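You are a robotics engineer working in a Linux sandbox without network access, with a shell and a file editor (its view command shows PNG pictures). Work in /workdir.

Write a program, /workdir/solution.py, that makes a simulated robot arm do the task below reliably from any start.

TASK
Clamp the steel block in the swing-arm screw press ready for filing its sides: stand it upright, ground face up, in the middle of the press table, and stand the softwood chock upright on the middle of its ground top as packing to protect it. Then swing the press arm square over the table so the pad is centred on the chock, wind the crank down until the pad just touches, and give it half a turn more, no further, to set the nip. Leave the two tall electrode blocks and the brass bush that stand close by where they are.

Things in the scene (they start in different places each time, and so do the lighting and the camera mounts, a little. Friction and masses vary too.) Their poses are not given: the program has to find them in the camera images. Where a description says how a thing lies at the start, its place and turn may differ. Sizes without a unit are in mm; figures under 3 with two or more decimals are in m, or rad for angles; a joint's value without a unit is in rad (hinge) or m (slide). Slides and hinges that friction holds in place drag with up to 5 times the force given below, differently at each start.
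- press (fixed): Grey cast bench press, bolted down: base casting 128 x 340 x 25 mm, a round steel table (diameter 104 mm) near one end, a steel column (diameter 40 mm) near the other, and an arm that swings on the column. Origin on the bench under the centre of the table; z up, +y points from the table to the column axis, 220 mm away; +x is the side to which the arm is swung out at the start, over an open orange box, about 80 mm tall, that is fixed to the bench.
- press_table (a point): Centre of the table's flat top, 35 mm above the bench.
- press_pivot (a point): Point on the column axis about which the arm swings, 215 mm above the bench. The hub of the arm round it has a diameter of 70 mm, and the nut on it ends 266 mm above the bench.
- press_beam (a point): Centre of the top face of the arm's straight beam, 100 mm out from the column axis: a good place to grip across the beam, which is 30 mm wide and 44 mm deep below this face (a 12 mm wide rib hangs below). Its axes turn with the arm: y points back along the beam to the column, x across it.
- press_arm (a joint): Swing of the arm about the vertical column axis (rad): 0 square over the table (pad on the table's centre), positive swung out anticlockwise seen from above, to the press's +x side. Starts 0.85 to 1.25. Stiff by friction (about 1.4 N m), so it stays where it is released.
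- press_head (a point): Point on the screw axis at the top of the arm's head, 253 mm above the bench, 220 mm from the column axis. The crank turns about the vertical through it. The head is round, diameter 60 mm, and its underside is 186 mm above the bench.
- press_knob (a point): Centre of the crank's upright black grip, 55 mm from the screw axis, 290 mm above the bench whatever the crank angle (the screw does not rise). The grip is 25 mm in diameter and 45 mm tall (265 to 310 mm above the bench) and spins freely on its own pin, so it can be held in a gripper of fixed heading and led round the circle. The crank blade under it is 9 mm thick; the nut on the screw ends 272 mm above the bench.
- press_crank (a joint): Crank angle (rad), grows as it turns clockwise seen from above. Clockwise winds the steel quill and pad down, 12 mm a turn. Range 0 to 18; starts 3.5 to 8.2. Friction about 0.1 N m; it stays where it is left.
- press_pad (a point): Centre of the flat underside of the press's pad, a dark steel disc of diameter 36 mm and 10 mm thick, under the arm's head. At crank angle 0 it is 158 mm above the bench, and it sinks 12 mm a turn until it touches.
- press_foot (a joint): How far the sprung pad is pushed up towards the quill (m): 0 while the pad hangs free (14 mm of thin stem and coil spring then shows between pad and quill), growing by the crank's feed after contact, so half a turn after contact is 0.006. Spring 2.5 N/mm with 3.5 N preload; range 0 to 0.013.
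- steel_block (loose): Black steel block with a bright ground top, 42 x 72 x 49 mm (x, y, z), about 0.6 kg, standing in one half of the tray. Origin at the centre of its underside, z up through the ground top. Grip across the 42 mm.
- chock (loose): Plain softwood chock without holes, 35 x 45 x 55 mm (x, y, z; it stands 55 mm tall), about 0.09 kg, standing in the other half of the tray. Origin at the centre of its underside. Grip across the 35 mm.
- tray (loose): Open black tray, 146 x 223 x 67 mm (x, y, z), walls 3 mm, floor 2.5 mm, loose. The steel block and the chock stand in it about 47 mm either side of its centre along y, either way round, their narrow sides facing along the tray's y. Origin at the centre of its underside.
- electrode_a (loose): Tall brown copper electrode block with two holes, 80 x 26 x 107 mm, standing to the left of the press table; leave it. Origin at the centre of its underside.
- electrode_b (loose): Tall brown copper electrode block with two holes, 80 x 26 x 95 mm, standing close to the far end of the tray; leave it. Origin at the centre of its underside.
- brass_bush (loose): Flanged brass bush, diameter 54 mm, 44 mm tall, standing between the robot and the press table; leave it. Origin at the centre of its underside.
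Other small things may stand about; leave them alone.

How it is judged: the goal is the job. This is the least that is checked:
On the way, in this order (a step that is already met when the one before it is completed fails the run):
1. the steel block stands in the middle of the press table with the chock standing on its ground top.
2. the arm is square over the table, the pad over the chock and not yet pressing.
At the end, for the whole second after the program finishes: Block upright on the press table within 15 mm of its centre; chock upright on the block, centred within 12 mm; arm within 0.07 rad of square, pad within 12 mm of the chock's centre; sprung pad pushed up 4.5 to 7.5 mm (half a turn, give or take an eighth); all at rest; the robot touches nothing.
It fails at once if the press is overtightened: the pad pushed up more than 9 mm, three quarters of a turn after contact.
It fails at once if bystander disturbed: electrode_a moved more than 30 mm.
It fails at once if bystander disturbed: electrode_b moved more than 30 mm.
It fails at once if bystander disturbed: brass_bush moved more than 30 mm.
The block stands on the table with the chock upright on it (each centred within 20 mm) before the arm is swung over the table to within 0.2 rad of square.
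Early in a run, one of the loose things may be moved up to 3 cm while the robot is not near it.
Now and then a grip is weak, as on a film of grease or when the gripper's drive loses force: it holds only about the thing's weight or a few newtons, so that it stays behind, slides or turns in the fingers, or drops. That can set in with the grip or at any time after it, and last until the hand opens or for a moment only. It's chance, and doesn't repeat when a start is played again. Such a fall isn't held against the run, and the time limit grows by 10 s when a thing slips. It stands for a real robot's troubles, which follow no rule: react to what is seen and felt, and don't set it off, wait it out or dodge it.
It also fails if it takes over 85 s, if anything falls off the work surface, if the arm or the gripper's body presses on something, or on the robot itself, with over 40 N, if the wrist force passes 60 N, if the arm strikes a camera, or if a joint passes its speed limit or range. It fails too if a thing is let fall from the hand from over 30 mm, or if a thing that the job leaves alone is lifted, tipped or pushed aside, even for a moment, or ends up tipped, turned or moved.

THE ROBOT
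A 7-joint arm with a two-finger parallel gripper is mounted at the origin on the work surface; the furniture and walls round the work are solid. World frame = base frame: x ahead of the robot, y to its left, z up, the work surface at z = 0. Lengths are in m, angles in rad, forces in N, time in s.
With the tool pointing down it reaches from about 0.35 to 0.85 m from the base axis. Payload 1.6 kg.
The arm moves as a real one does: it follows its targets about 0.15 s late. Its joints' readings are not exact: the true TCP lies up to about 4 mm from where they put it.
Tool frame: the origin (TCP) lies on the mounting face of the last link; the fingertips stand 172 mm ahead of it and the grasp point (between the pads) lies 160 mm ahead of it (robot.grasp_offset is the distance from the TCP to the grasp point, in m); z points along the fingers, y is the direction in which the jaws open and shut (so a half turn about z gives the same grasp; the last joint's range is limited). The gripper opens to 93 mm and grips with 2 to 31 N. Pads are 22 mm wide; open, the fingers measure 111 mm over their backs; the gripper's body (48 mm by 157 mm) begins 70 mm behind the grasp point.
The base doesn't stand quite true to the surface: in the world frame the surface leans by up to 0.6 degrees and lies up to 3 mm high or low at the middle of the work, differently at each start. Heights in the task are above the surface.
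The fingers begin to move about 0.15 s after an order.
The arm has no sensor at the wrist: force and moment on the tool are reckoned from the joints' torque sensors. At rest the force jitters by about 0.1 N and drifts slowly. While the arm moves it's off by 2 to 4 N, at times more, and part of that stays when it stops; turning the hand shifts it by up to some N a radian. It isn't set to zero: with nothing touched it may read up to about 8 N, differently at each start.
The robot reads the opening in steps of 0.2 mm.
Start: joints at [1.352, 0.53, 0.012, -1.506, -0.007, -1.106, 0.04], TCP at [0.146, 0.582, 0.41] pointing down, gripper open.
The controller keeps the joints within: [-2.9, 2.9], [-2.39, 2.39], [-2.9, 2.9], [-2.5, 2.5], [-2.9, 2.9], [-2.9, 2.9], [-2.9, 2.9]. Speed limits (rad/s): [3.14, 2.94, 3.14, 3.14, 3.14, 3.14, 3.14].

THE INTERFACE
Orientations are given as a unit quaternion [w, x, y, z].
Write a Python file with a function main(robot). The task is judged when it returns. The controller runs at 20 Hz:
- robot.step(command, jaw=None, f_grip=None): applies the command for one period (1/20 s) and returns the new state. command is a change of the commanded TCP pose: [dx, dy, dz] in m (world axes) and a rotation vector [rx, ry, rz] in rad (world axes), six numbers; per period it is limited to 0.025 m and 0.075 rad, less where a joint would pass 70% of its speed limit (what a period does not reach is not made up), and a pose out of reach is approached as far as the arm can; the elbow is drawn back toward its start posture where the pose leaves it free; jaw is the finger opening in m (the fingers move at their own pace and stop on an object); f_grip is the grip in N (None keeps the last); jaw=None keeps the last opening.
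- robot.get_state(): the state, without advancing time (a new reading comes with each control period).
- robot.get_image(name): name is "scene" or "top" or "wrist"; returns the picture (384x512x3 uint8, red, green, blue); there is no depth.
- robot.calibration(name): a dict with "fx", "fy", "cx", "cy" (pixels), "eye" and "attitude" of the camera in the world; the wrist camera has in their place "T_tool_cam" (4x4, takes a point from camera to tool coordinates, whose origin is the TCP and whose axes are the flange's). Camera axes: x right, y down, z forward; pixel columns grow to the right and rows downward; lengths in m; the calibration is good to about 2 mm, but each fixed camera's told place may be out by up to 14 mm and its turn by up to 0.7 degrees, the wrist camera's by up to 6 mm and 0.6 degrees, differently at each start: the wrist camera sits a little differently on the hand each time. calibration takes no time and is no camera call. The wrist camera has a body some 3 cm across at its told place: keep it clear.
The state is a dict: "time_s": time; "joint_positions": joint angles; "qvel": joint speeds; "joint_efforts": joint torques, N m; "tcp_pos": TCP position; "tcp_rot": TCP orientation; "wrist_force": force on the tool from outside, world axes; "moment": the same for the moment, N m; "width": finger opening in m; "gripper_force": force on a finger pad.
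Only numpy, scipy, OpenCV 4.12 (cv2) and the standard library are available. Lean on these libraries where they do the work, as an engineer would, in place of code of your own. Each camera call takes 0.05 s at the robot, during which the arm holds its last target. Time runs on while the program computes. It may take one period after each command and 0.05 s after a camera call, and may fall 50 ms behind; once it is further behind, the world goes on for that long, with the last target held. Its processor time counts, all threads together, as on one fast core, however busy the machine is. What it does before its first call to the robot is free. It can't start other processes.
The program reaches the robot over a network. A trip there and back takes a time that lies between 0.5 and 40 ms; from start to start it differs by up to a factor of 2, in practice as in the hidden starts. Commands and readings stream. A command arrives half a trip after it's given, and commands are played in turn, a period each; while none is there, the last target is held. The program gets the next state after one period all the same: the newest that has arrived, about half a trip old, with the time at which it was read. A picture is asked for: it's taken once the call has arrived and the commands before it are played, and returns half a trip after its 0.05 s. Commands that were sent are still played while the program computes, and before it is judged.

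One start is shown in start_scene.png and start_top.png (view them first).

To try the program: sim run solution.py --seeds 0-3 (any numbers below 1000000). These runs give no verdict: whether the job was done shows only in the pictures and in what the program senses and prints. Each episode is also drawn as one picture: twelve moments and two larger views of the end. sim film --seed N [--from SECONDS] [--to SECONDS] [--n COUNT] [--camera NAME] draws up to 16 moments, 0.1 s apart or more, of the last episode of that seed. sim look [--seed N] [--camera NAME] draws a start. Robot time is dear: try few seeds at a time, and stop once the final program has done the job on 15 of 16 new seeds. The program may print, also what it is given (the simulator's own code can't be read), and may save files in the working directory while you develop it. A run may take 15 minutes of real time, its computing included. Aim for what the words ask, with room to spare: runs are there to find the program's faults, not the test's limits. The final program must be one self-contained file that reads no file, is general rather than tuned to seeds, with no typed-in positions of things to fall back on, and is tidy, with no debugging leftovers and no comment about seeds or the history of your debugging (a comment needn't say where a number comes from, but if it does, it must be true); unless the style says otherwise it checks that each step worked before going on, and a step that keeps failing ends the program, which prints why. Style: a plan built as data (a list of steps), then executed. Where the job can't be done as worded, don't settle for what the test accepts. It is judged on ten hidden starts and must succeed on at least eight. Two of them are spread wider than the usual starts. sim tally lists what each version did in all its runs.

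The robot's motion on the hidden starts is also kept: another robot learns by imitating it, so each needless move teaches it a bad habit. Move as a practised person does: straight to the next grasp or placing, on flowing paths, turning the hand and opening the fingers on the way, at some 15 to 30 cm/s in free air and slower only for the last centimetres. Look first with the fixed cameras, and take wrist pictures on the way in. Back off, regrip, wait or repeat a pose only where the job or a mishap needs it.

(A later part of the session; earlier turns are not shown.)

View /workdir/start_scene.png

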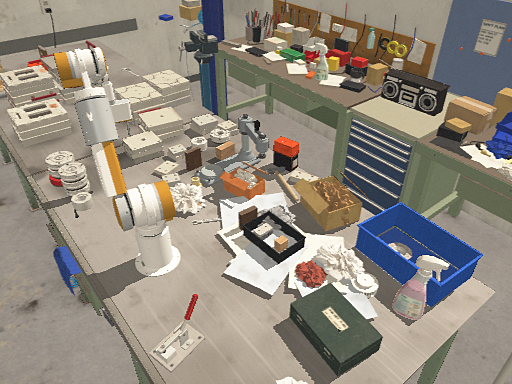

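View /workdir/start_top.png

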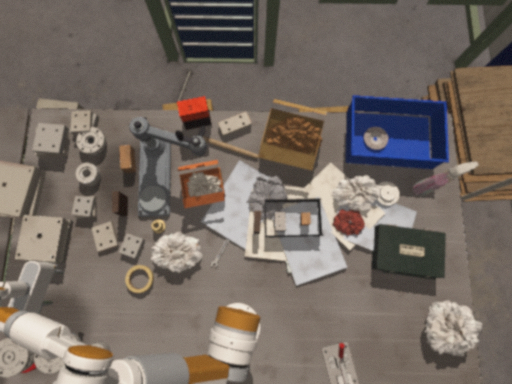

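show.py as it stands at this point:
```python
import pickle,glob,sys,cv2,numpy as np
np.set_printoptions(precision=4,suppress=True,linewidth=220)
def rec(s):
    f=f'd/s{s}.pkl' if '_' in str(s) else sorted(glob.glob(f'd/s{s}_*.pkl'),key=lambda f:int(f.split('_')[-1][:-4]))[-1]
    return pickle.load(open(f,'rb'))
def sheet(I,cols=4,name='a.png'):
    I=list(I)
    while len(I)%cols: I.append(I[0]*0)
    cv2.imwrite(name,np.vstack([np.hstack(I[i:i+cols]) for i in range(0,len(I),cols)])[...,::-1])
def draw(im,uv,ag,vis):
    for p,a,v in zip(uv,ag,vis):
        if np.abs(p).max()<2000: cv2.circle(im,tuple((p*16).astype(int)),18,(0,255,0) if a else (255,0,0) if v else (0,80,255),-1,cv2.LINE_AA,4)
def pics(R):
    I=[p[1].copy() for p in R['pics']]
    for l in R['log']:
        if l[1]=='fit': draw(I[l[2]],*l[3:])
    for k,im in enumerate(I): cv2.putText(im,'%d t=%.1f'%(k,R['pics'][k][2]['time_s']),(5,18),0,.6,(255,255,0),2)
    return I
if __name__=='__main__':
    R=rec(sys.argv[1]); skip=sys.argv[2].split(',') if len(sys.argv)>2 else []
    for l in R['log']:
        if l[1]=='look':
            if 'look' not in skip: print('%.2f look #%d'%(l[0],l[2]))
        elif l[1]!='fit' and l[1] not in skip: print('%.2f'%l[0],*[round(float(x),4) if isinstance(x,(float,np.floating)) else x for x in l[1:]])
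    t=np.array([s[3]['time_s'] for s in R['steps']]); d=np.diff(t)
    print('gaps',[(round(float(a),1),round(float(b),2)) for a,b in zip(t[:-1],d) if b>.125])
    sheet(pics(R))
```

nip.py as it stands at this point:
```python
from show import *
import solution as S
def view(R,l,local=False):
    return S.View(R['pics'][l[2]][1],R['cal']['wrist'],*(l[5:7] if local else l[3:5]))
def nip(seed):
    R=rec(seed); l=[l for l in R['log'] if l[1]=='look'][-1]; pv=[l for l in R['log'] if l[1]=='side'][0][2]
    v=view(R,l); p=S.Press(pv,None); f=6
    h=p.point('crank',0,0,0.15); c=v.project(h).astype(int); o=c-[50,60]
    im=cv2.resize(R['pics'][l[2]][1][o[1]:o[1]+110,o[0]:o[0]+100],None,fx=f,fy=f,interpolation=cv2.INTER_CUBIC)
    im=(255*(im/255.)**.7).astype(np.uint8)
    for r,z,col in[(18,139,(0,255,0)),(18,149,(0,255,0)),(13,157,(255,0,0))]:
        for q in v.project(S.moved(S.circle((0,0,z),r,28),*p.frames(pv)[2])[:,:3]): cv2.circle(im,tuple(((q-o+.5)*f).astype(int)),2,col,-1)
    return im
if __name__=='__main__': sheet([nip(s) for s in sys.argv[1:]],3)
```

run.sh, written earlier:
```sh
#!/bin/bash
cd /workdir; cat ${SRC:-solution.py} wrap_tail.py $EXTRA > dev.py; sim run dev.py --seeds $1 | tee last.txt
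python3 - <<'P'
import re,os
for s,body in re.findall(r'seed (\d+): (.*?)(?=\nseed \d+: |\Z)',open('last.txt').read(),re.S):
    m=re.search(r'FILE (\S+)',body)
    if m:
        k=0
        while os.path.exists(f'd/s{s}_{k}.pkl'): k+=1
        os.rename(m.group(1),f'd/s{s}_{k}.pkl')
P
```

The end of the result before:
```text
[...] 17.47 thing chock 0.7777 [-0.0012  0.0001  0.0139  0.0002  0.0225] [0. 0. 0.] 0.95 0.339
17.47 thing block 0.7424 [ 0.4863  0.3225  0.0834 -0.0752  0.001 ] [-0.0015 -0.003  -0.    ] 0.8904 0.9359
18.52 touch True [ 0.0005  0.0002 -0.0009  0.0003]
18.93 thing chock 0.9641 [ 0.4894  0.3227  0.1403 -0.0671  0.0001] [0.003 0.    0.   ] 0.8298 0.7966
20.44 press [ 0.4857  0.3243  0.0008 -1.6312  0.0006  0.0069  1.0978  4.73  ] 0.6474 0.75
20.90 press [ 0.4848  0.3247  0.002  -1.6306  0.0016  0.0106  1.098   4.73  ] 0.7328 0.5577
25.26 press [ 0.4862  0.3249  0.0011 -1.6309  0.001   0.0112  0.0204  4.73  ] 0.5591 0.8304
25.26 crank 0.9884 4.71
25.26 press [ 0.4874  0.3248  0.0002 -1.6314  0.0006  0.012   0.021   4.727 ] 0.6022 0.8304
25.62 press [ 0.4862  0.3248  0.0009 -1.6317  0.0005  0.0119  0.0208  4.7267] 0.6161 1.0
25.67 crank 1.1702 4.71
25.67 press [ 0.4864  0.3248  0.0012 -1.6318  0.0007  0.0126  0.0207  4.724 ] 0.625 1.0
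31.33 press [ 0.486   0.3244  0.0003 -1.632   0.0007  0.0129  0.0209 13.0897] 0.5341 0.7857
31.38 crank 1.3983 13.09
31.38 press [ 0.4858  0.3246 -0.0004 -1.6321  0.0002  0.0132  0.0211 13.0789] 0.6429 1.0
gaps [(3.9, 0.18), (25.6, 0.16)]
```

```bash
cd /workdir; python3 - <<'E'
from show import *
from scipy.spatial.transform import Rotation as Ro
for s in range(5,11):
    R=rec(s); L=[l for l in R['log'] if l[1]=='swing']; t0,t1=L[0][0],L[-1][0]
    T=np.array([x[3]['time_s'] for x in R['steps']]); cmd=R['s0']['tcp_pos']+np.cumsum([x[0][:3] for x in R['steps']],0)
    i0=np.searchsorted(T,t0-1e-6); i1=np.searchsorted(T,t1-1e-6)
    M=np.array([l[5] for l in L])-R['steps'][i0-1][3]['moment'][2]; F=np.array([l[3][1] for l in L])
    W=np.array([np.r_[l[2],l[3]] for l in R['log'] if l[1]=='wind']); tang=-(W[:,1]*-np.cos(W[:,0])+W[:,2]*np.sin(W[:,0]))
    print(s,'arm Nm %.2f'%np.median(M-F*.118),'F',np.median(F).round(1),'crank N %.1f'%tang.mean(),'maxF',np.abs(W[:,1:]).max(0))
    for i in [i0-9,i0-5,i0-1,i1-3,i1,i1+2,i1+4,i1+6]:
        st=R['steps'][i][3]; A=Ro.from_quat(st['tcp_rot'],scalar_first=True).as_matrix()
        print('   ',i-i1,((st['tcp_pos']+.16*A[:,2]+[0,0,.16]-cmd[i])*1e3).round(1),st['width'],st['wrist_force'].round(1))
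E
python3 show.py 8 >/dev/null
```

View /workdir/a.png

```text
5 arm Nm 1.06 F -3.1 crank N 3.2 maxF [ 6.9727  6.2215 13.8415]
    -46 [0.5 0.2 5.3] 0.064071 [ 1.8 -2.8 -0.6]
    -42 [0.3 0.3 1.3] 0.059157 [ 1.9 -4.  -0.5]
    -38 [ 1.1 -0.4  1. ] 0.029862000000000003 [ 4.8 -4.9  0.6]
    -3 [-0.2 -3.6  2. ] 0.029862000000000003 [ 3.9 -9.6  8. ]
    0 [-0.2 -0.9  2.1] 0.029862000000000003 [ 4.1 -8.6  6.6]
    2 [-0.2 -0.4  2. ] 0.029862000000000003 [ 2.8 -9.3  8.7]
    4 [-0.1  0.5  1.6] 0.034776 [ 4.4 -5.9 -1. ]
    6 [-0.9  1.2 -1.4] 0.053865 [ 3.6 -5.7 -0.1]
6 arm Nm 1.69 F -3.7 crank N 3.2 maxF [9.2051 6.0674 7.6775]
    -49 [0.3 0.4 4.1] 0.064071 [-0.6  3.   2. ]
    -45 [0.1 0.3 0.7] 0.059157 [-2.1  3.7  2.4]
    -41 [ 0.8 -0.1  0.3] 0.029862000000000003 [2.9 3.6 2. ]
    -3 [ 0.7 -4.6  1.4] 0.030051 [ 2.1 -4.8  8.6]
    0 [ 0.1 -2.2  1.4] 0.030051 [ 0.6 -4.8  9.2]
    2 [ 0.  -1.6  1.4] 0.030051 [ 0.5 -5.9  6.7]
    4 [ 0.2 -0.3  1. ] 0.034965 [ 2.  -0.7  0.1]
    6 [-0.7  1.3 -1.9] 0.053865 [ 2.6 -2.1  1. ]
7 arm Nm 1.31 F -4.6 crank N 3.0 maxF [ 8.8254  6.5335 13.4197]
    -44 [0.3 0.1 4. ] 0.064071 [-1.2 -3.9  1.1]
    -40 [0.1 0.  0.9] 0.059157 [-0.3 -4.9  2.2]
    -36 [ 0.4 -0.6  0.6] 0.029862000000000003 [ 1.8 -5.3  2.6]
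    -3 [-1.1 -3.   1.2] 0.030051 [-2.8 -8.8  7.2]
    0 [-1.1 -0.3  1.3] 0.030051 [ -1.6 -10.    4.4]
    2 [-1.1  0.2  1.2] 0.030051 [ -2.9 -10.3   7.3]
    4 [-0.7  1.   1. ] 0.034776 [ 0.  -7.1 -2.3]
    6 [-0.7  1.5 -1.3] 0.053865 [ 0.1 -6.9 -2.7]
8 arm Nm 1.24 F -1.3 crank N 3.2 maxF [6.1514 4.3534 6.3256]
    -47 [0.5 0.2 4.9] 0.064071 [-0.3  2.6  2.4]
    -43 [0.2 0.3 0.9] 0.059157 [0.3 0.8 2.6]
    -39 [-0.   0.4  0.7] 0.029862000000000003 [-0.5  0.9  5. ]
    -3 [ 0.2 -4.6  1. ] 0.030051 [-4.5  3.1 11.6]
    0 [-0.2 -2.   1. ] 0.030051 [-3.6  2.7 12.7]
    2 [-0.2 -1.5  1. ] 0.030051 [-3.7  1.4 10.4]
    4 [-0.1 -0.3  0.5] 0.034965 [-1.2  7.7  3.1]
    6 [-0.9  1.  -2.4] 0.053865 [-1.6  6.8  3. ]
9 arm Nm 2.08 F -3.9 crank N 3.5 maxF [9.6936 5.8248 9.8324]
    -49 [0.3 0.  5.2] 0.064071 [-1.2 -0.9 -1.1]
    -45 [0.2 0.1 1.2] 0.059157 [-1.9 -0.7 -1.3]
    -41 [ 0.8 -0.2  0.8] 0.029862000000000003 [ 2.  -0.6 -0.3]
    -3 [ 1.2 -5.2  1.4] 0.030051 [-1.6 -7.4  3.3]
    0 [ 0.8 -2.5  1.4] 0.030051 [-1.8 -7.4  6. ]
    2 [ 0.7 -2.1  1.4] 0.030051 [-2.1 -9.   3.6]
    4 [ 0.4 -0.8  1. ] 0.034776 [-2.3 -4.2 -1.6]
    6 [-0.9  0.9 -1.9] 0.053865 [-4.4 -4.6 -1.3]
10 arm Nm 1.18 F -2.4 crank N 2.7 maxF [ 6.036   4.7996 10.1353]
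    -48 [0.4 0.2 4.6] 0.064071 [0.1 5.1 5.2]
    -44 [0.2 0.3 0.8] 0.059157 [1.3 4.5 4.1]
    -40 [ 1.3 -0.4  0.6] 0.030051 [5.1 3.7 3.3]
    -3 [ 1.3 -5.2  1.6] 0.030051 [ 5.3  2.7 10. ]
    0 [ 1.3 -2.6  1.6] 0.030051 [ 5.5  1.8 10.7]
    2 [ 1.3 -2.1  1.6] 0.030051 [ 4.2  0.6 10.2]
    4 [ 0.9 -0.8  1.1] 0.034965 [3.7 5.8 4.1]
    6 [-0.7  1.2 -2.1] 0.053865 [3.2 5.3 3.9]
```

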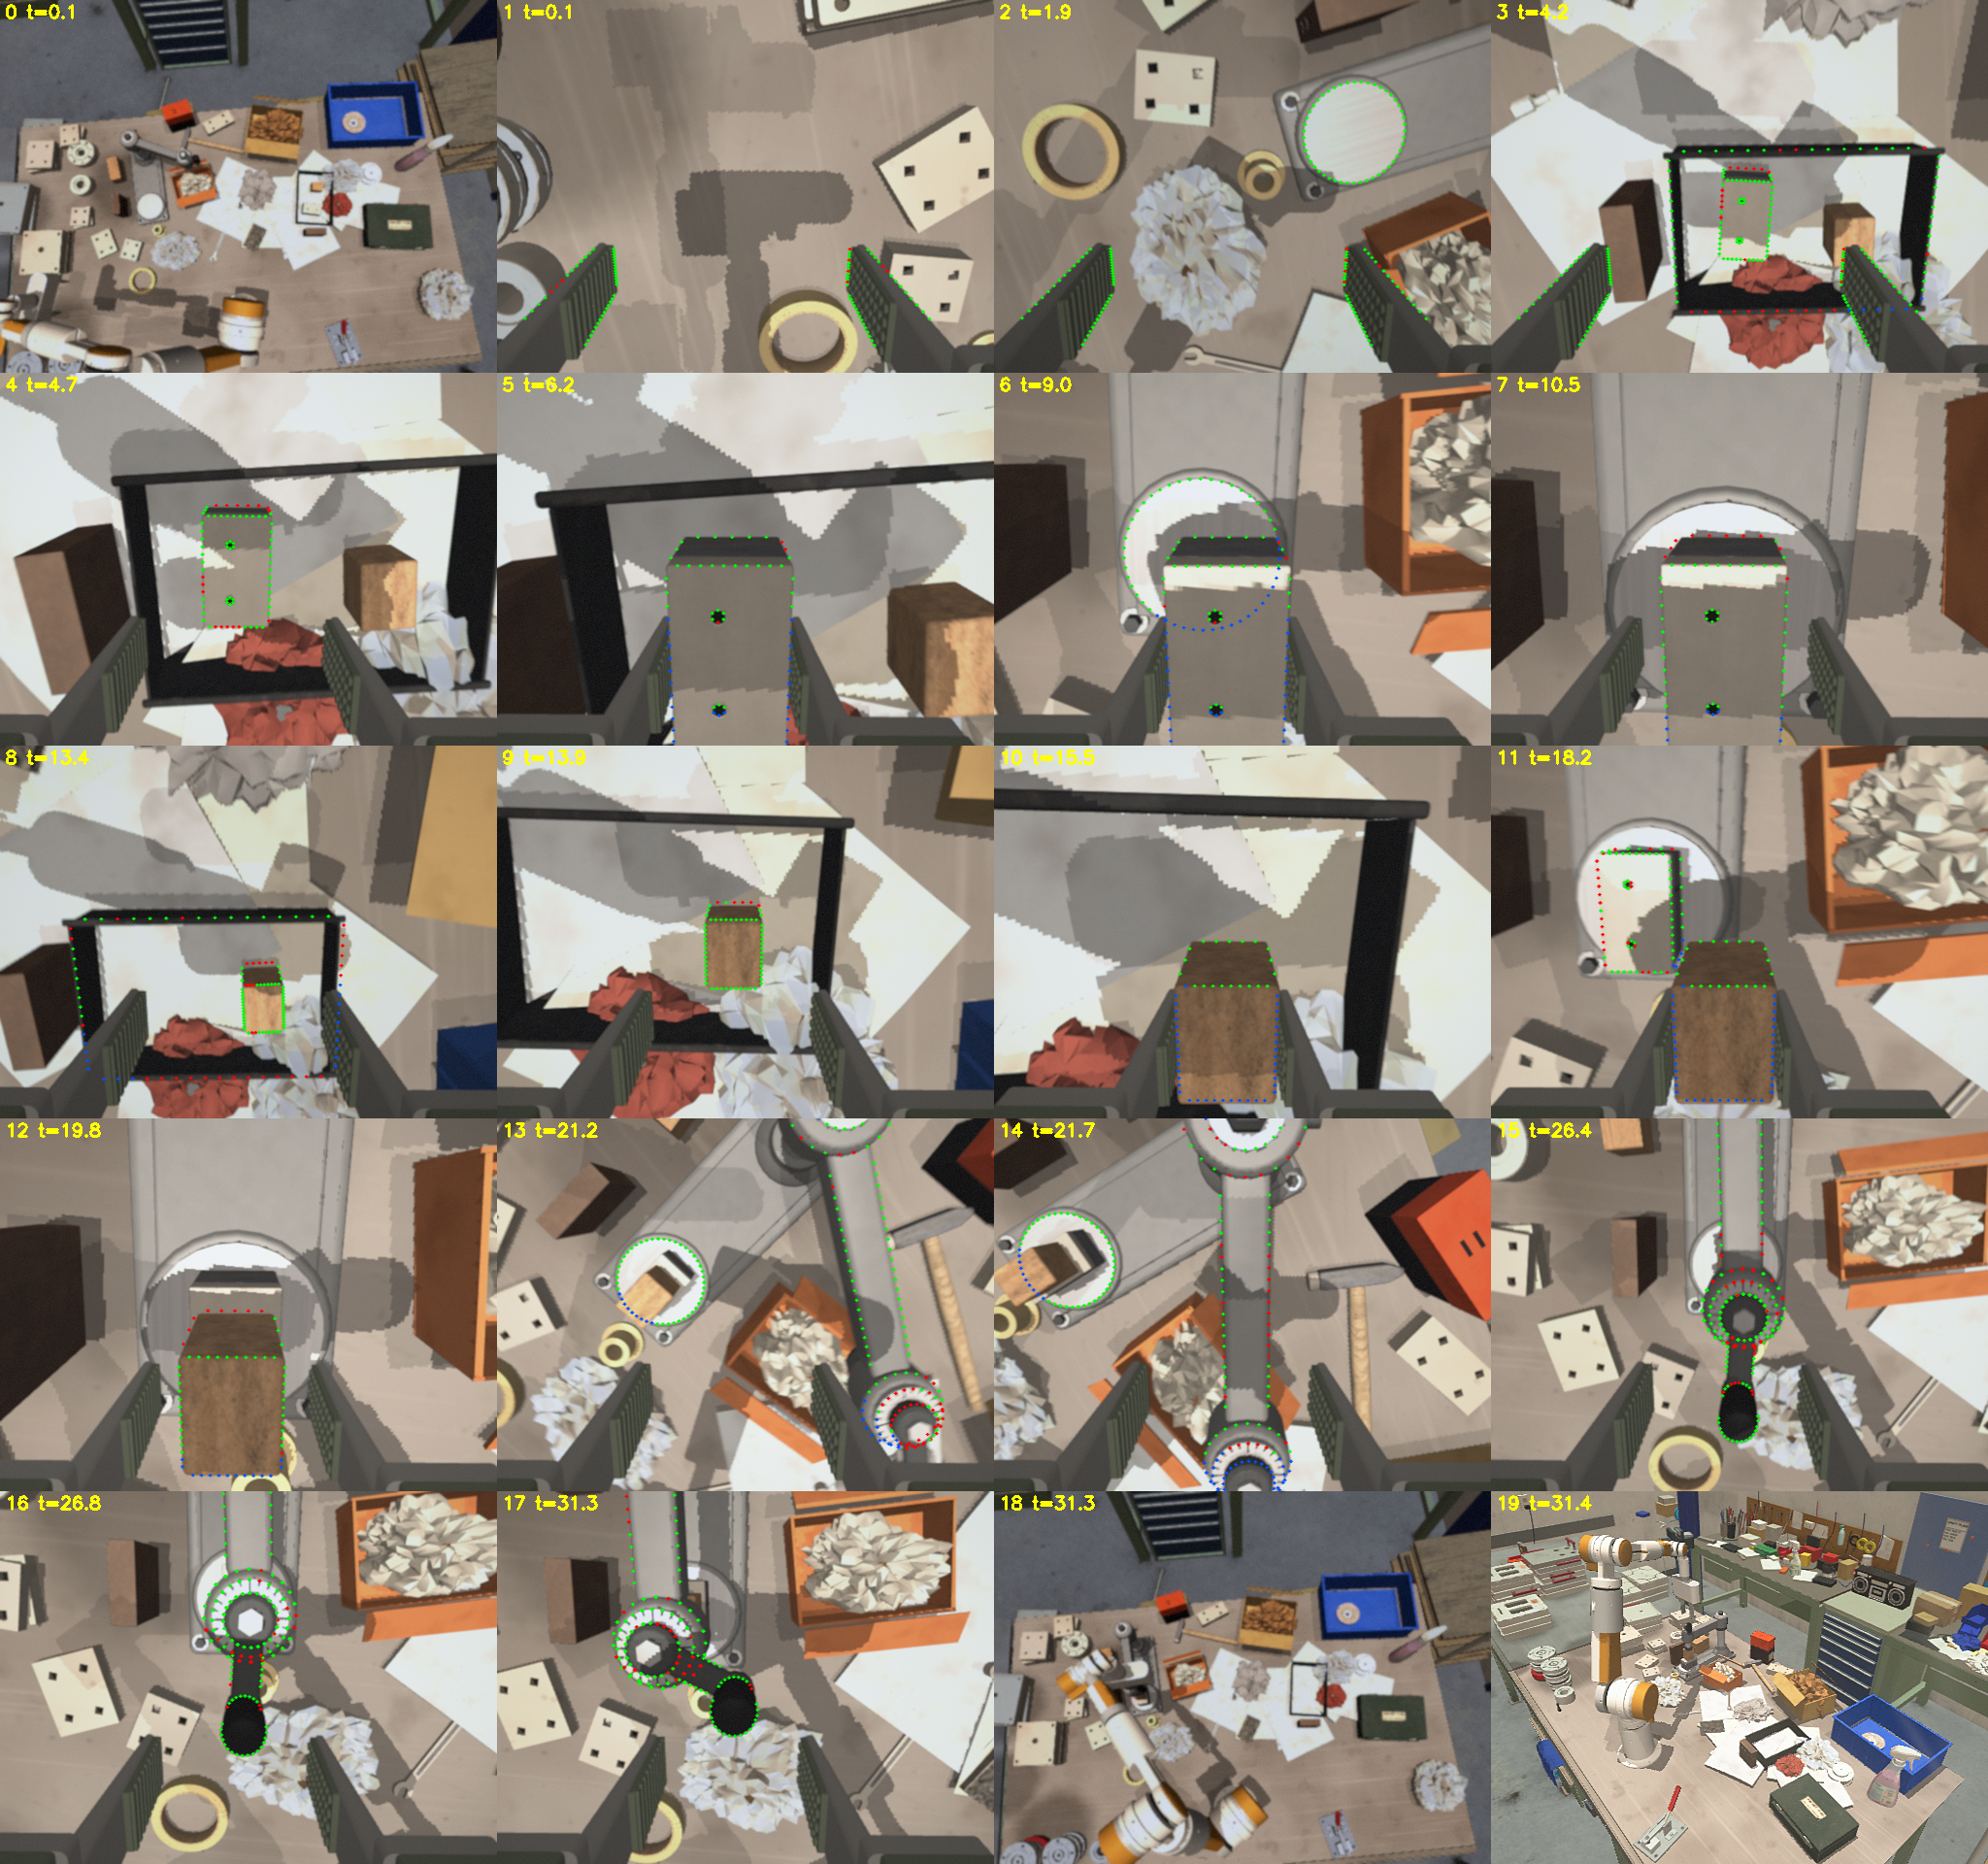

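```bash
cd /workdir; python3 - <<'E'
from show import *
for s in range(5,11):
    R=rec(s); Q=np.array([x[3]['joint_positions'] for x in R['steps']]); P=np.array([x[3]['tcp_pos'] for x in R['steps']]); r=np.hypot(P[:,0],P[:,1])
    print(s,Q.min(0).round(2),Q.max(0).round(2),r.min().round(3),r.max().round(3),Q[r.argmin(),3].round(2))
E
cat > side2.py <<'E'

_wind=Job.wind
def _both(job):
    h=job.hand; p=job.press
    here=h.target[:3]; h.travel(Course(rounded(here,[(at_height(here,.39),.05)],at_height(p.head,.39))),p.square); h.hold(3)
    p.look_at_crank(h.look()[0]); side(job,True); _wind(job)
Job.wind=_both
def side(job,back):
    h=job.hand; r=h.robot; t=job.press.table; y=job.press.square
    h.rise_to(.36); h.hold(3)
    def go(p1,R1,T):
        p0=h.tcp;R0=h.attitude; w=(R1*R0.inv()).as_rotvec(); n=int(T*20)
        for i in range(1,n+5):
            u=ease(i/n); pn=p0+(p1-p0)*u; Rn=Rotation.from_rotvec(w*u)*R0
            r.r.step(np.r_[pn-h.tcp,(Rn*h.attitude.inv()).as_rotvec()],jaw=0.08); h.tcp=pn;h.attitude=Rn
    Rd=lambda yaw,tilt: Rotation.from_euler('z',yaw)*Rotation.from_euler('x',np.pi)*Rotation.from_euler('y',tilt)
    d=heading(y+1.25); p0,R0=h.tcp,h.attitude
    go(at_height(t-0.30*d,0.50),Rd(y+1.25,0.5),2.0)
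    go(at_height(t-0.25*d,0.165),Rd(y+1.25,1.5),2.8)
    h.state=r.get_state(); h.look(); dbg('side',job.press.values)
    if back:
        go(at_height(t-0.30*d,0.50),Rd(y+1.25,0.5),2.8); go(p0,R0,2.0); h.state=r.get_state(); h.jaw=.06
def EXTRA(job): side(job,False)
E
EXTRA=side2.py ./run.sh 11; python3 - <<'E'
from nip import *
R=rec(11); I=[]; k=None
for l in R['log']:
    if l[1]=='look': L=l
    if l[1]=='side':
        v=view(R,L); p=S.Press.__new__(S.Press); p.values=l[2]; print(l[2],v.eye)
        c=v.project(p.point('crank',(0,0,.16))); f=7
        im=cv2.resize(cv2.getRectSubPix(R['pics'][L[2]][1],(120,160),tuple(map(float,c.round()+.5))),None,fx=f,fy=f,interpolation=cv2.INTER_CUBIC)
        d=(v.eye-p.head)*[1,1,0]; d/=np.linalg.norm(d)
        for z in range(130,190,2):
            q=(v.project(p.point('crank',(0,0,z*1e-3))+d*.016)-c.round()+[59.5,79.5])*f
            cv2.line(im,(int(q[0])-(25 if z%10==0 else 8),int(q[1])),(int(q[0]),int(q[1])),(255,255,0))
            if z%10==0: cv2.putText(im,str(z),(int(q[0])-70,int(q[1])),0,.6,(255,255,0))
        I.append(im)
sheet(I,2)
E
```

View /workdir/a.png

```text
5 [-0.59  0.24 -0.39 -2.03 -0.12 -1.51 -0.86] [ 1.35  0.89  0.22 -1.01  0.21 -0.67  0.78] 0.431 0.691 -1.81
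6 [-0.45  0.31 -0.44 -1.96 -0.18 -1.51 -0.84] [ 1.35  0.77  0.29 -1.    0.28 -0.56  0.54] 0.449 0.727 -1.78
7 [-0.35  0.21 -0.57 -2.15 -0.13 -1.46 -0.39] [ 1.35  0.75  0.25 -1.08  0.35 -0.49  0.81] 0.386 0.678 -2.15
8 [-0.59  0.16 -0.38 -2.07 -0.08 -1.44 -2.21] [ 1.35  0.79  0.14 -1.14  0.25 -0.53  0.64] 0.383 0.678 -1.95
9 [-0.57  0.15 -0.45 -2.09 -0.12 -1.47 -1.63] [ 1.35  0.75  0.2  -1.1   0.3  -0.44  0.63] 0.365 0.697 -1.99
10 [-0.53  0.21 -0.37 -2.05 -0.1  -1.48 -1.46] [ 1.35  0.79  0.18 -1.08  0.25 -0.51  0.77] 0.411 0.68 -1.87
seed 11: ran (75.4 s, 0.47 s of it while the program computed)
  peaks (forces smoothed over 0.04 s; joint_speed as a share of its limit): {'wrist_N': 16.65, 'joint_speed': 0.67}
  printed:
    Could not wind the pad down and set the nip: the arm is not square over the table. Trying again.
    Could not wind the pad down and set the nip: the arm is not square over the table. Trying again.
    Could not swing the arm over the table: the fingers have no hold of the beam. Trying again.
    Could not swing the arm over the table: the fingers have no hold of the beam. Trying again.
    Could not swing the arm over the table: the fingers have no hold of the beam. Trying again.
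    Giving up: cannot swing the arm over the table: the fingers have no hold of the beam.
    FILE d/r_19513922.pkl end 67.4
seed 11 drawn, picture: /workdir/pics/film_35_11.png
1 run
[ 0.4543  0.3344 -0.0028 -1.6495 -0.0047 -0.001   0.0348  5.5204] [0.3669 0.1232 0.2503]
[ 0.4532  0.3351 -0.0054 -1.6564 -0.0065  0.0007  0.033   5.5156] [0.3657 0.1242 0.2572]
[ 0.4524  0.3354 -0.0043 -1.6583 -0.008   0.0048  0.0362  5.5226] [0.3657 0.1248 0.2638]
```

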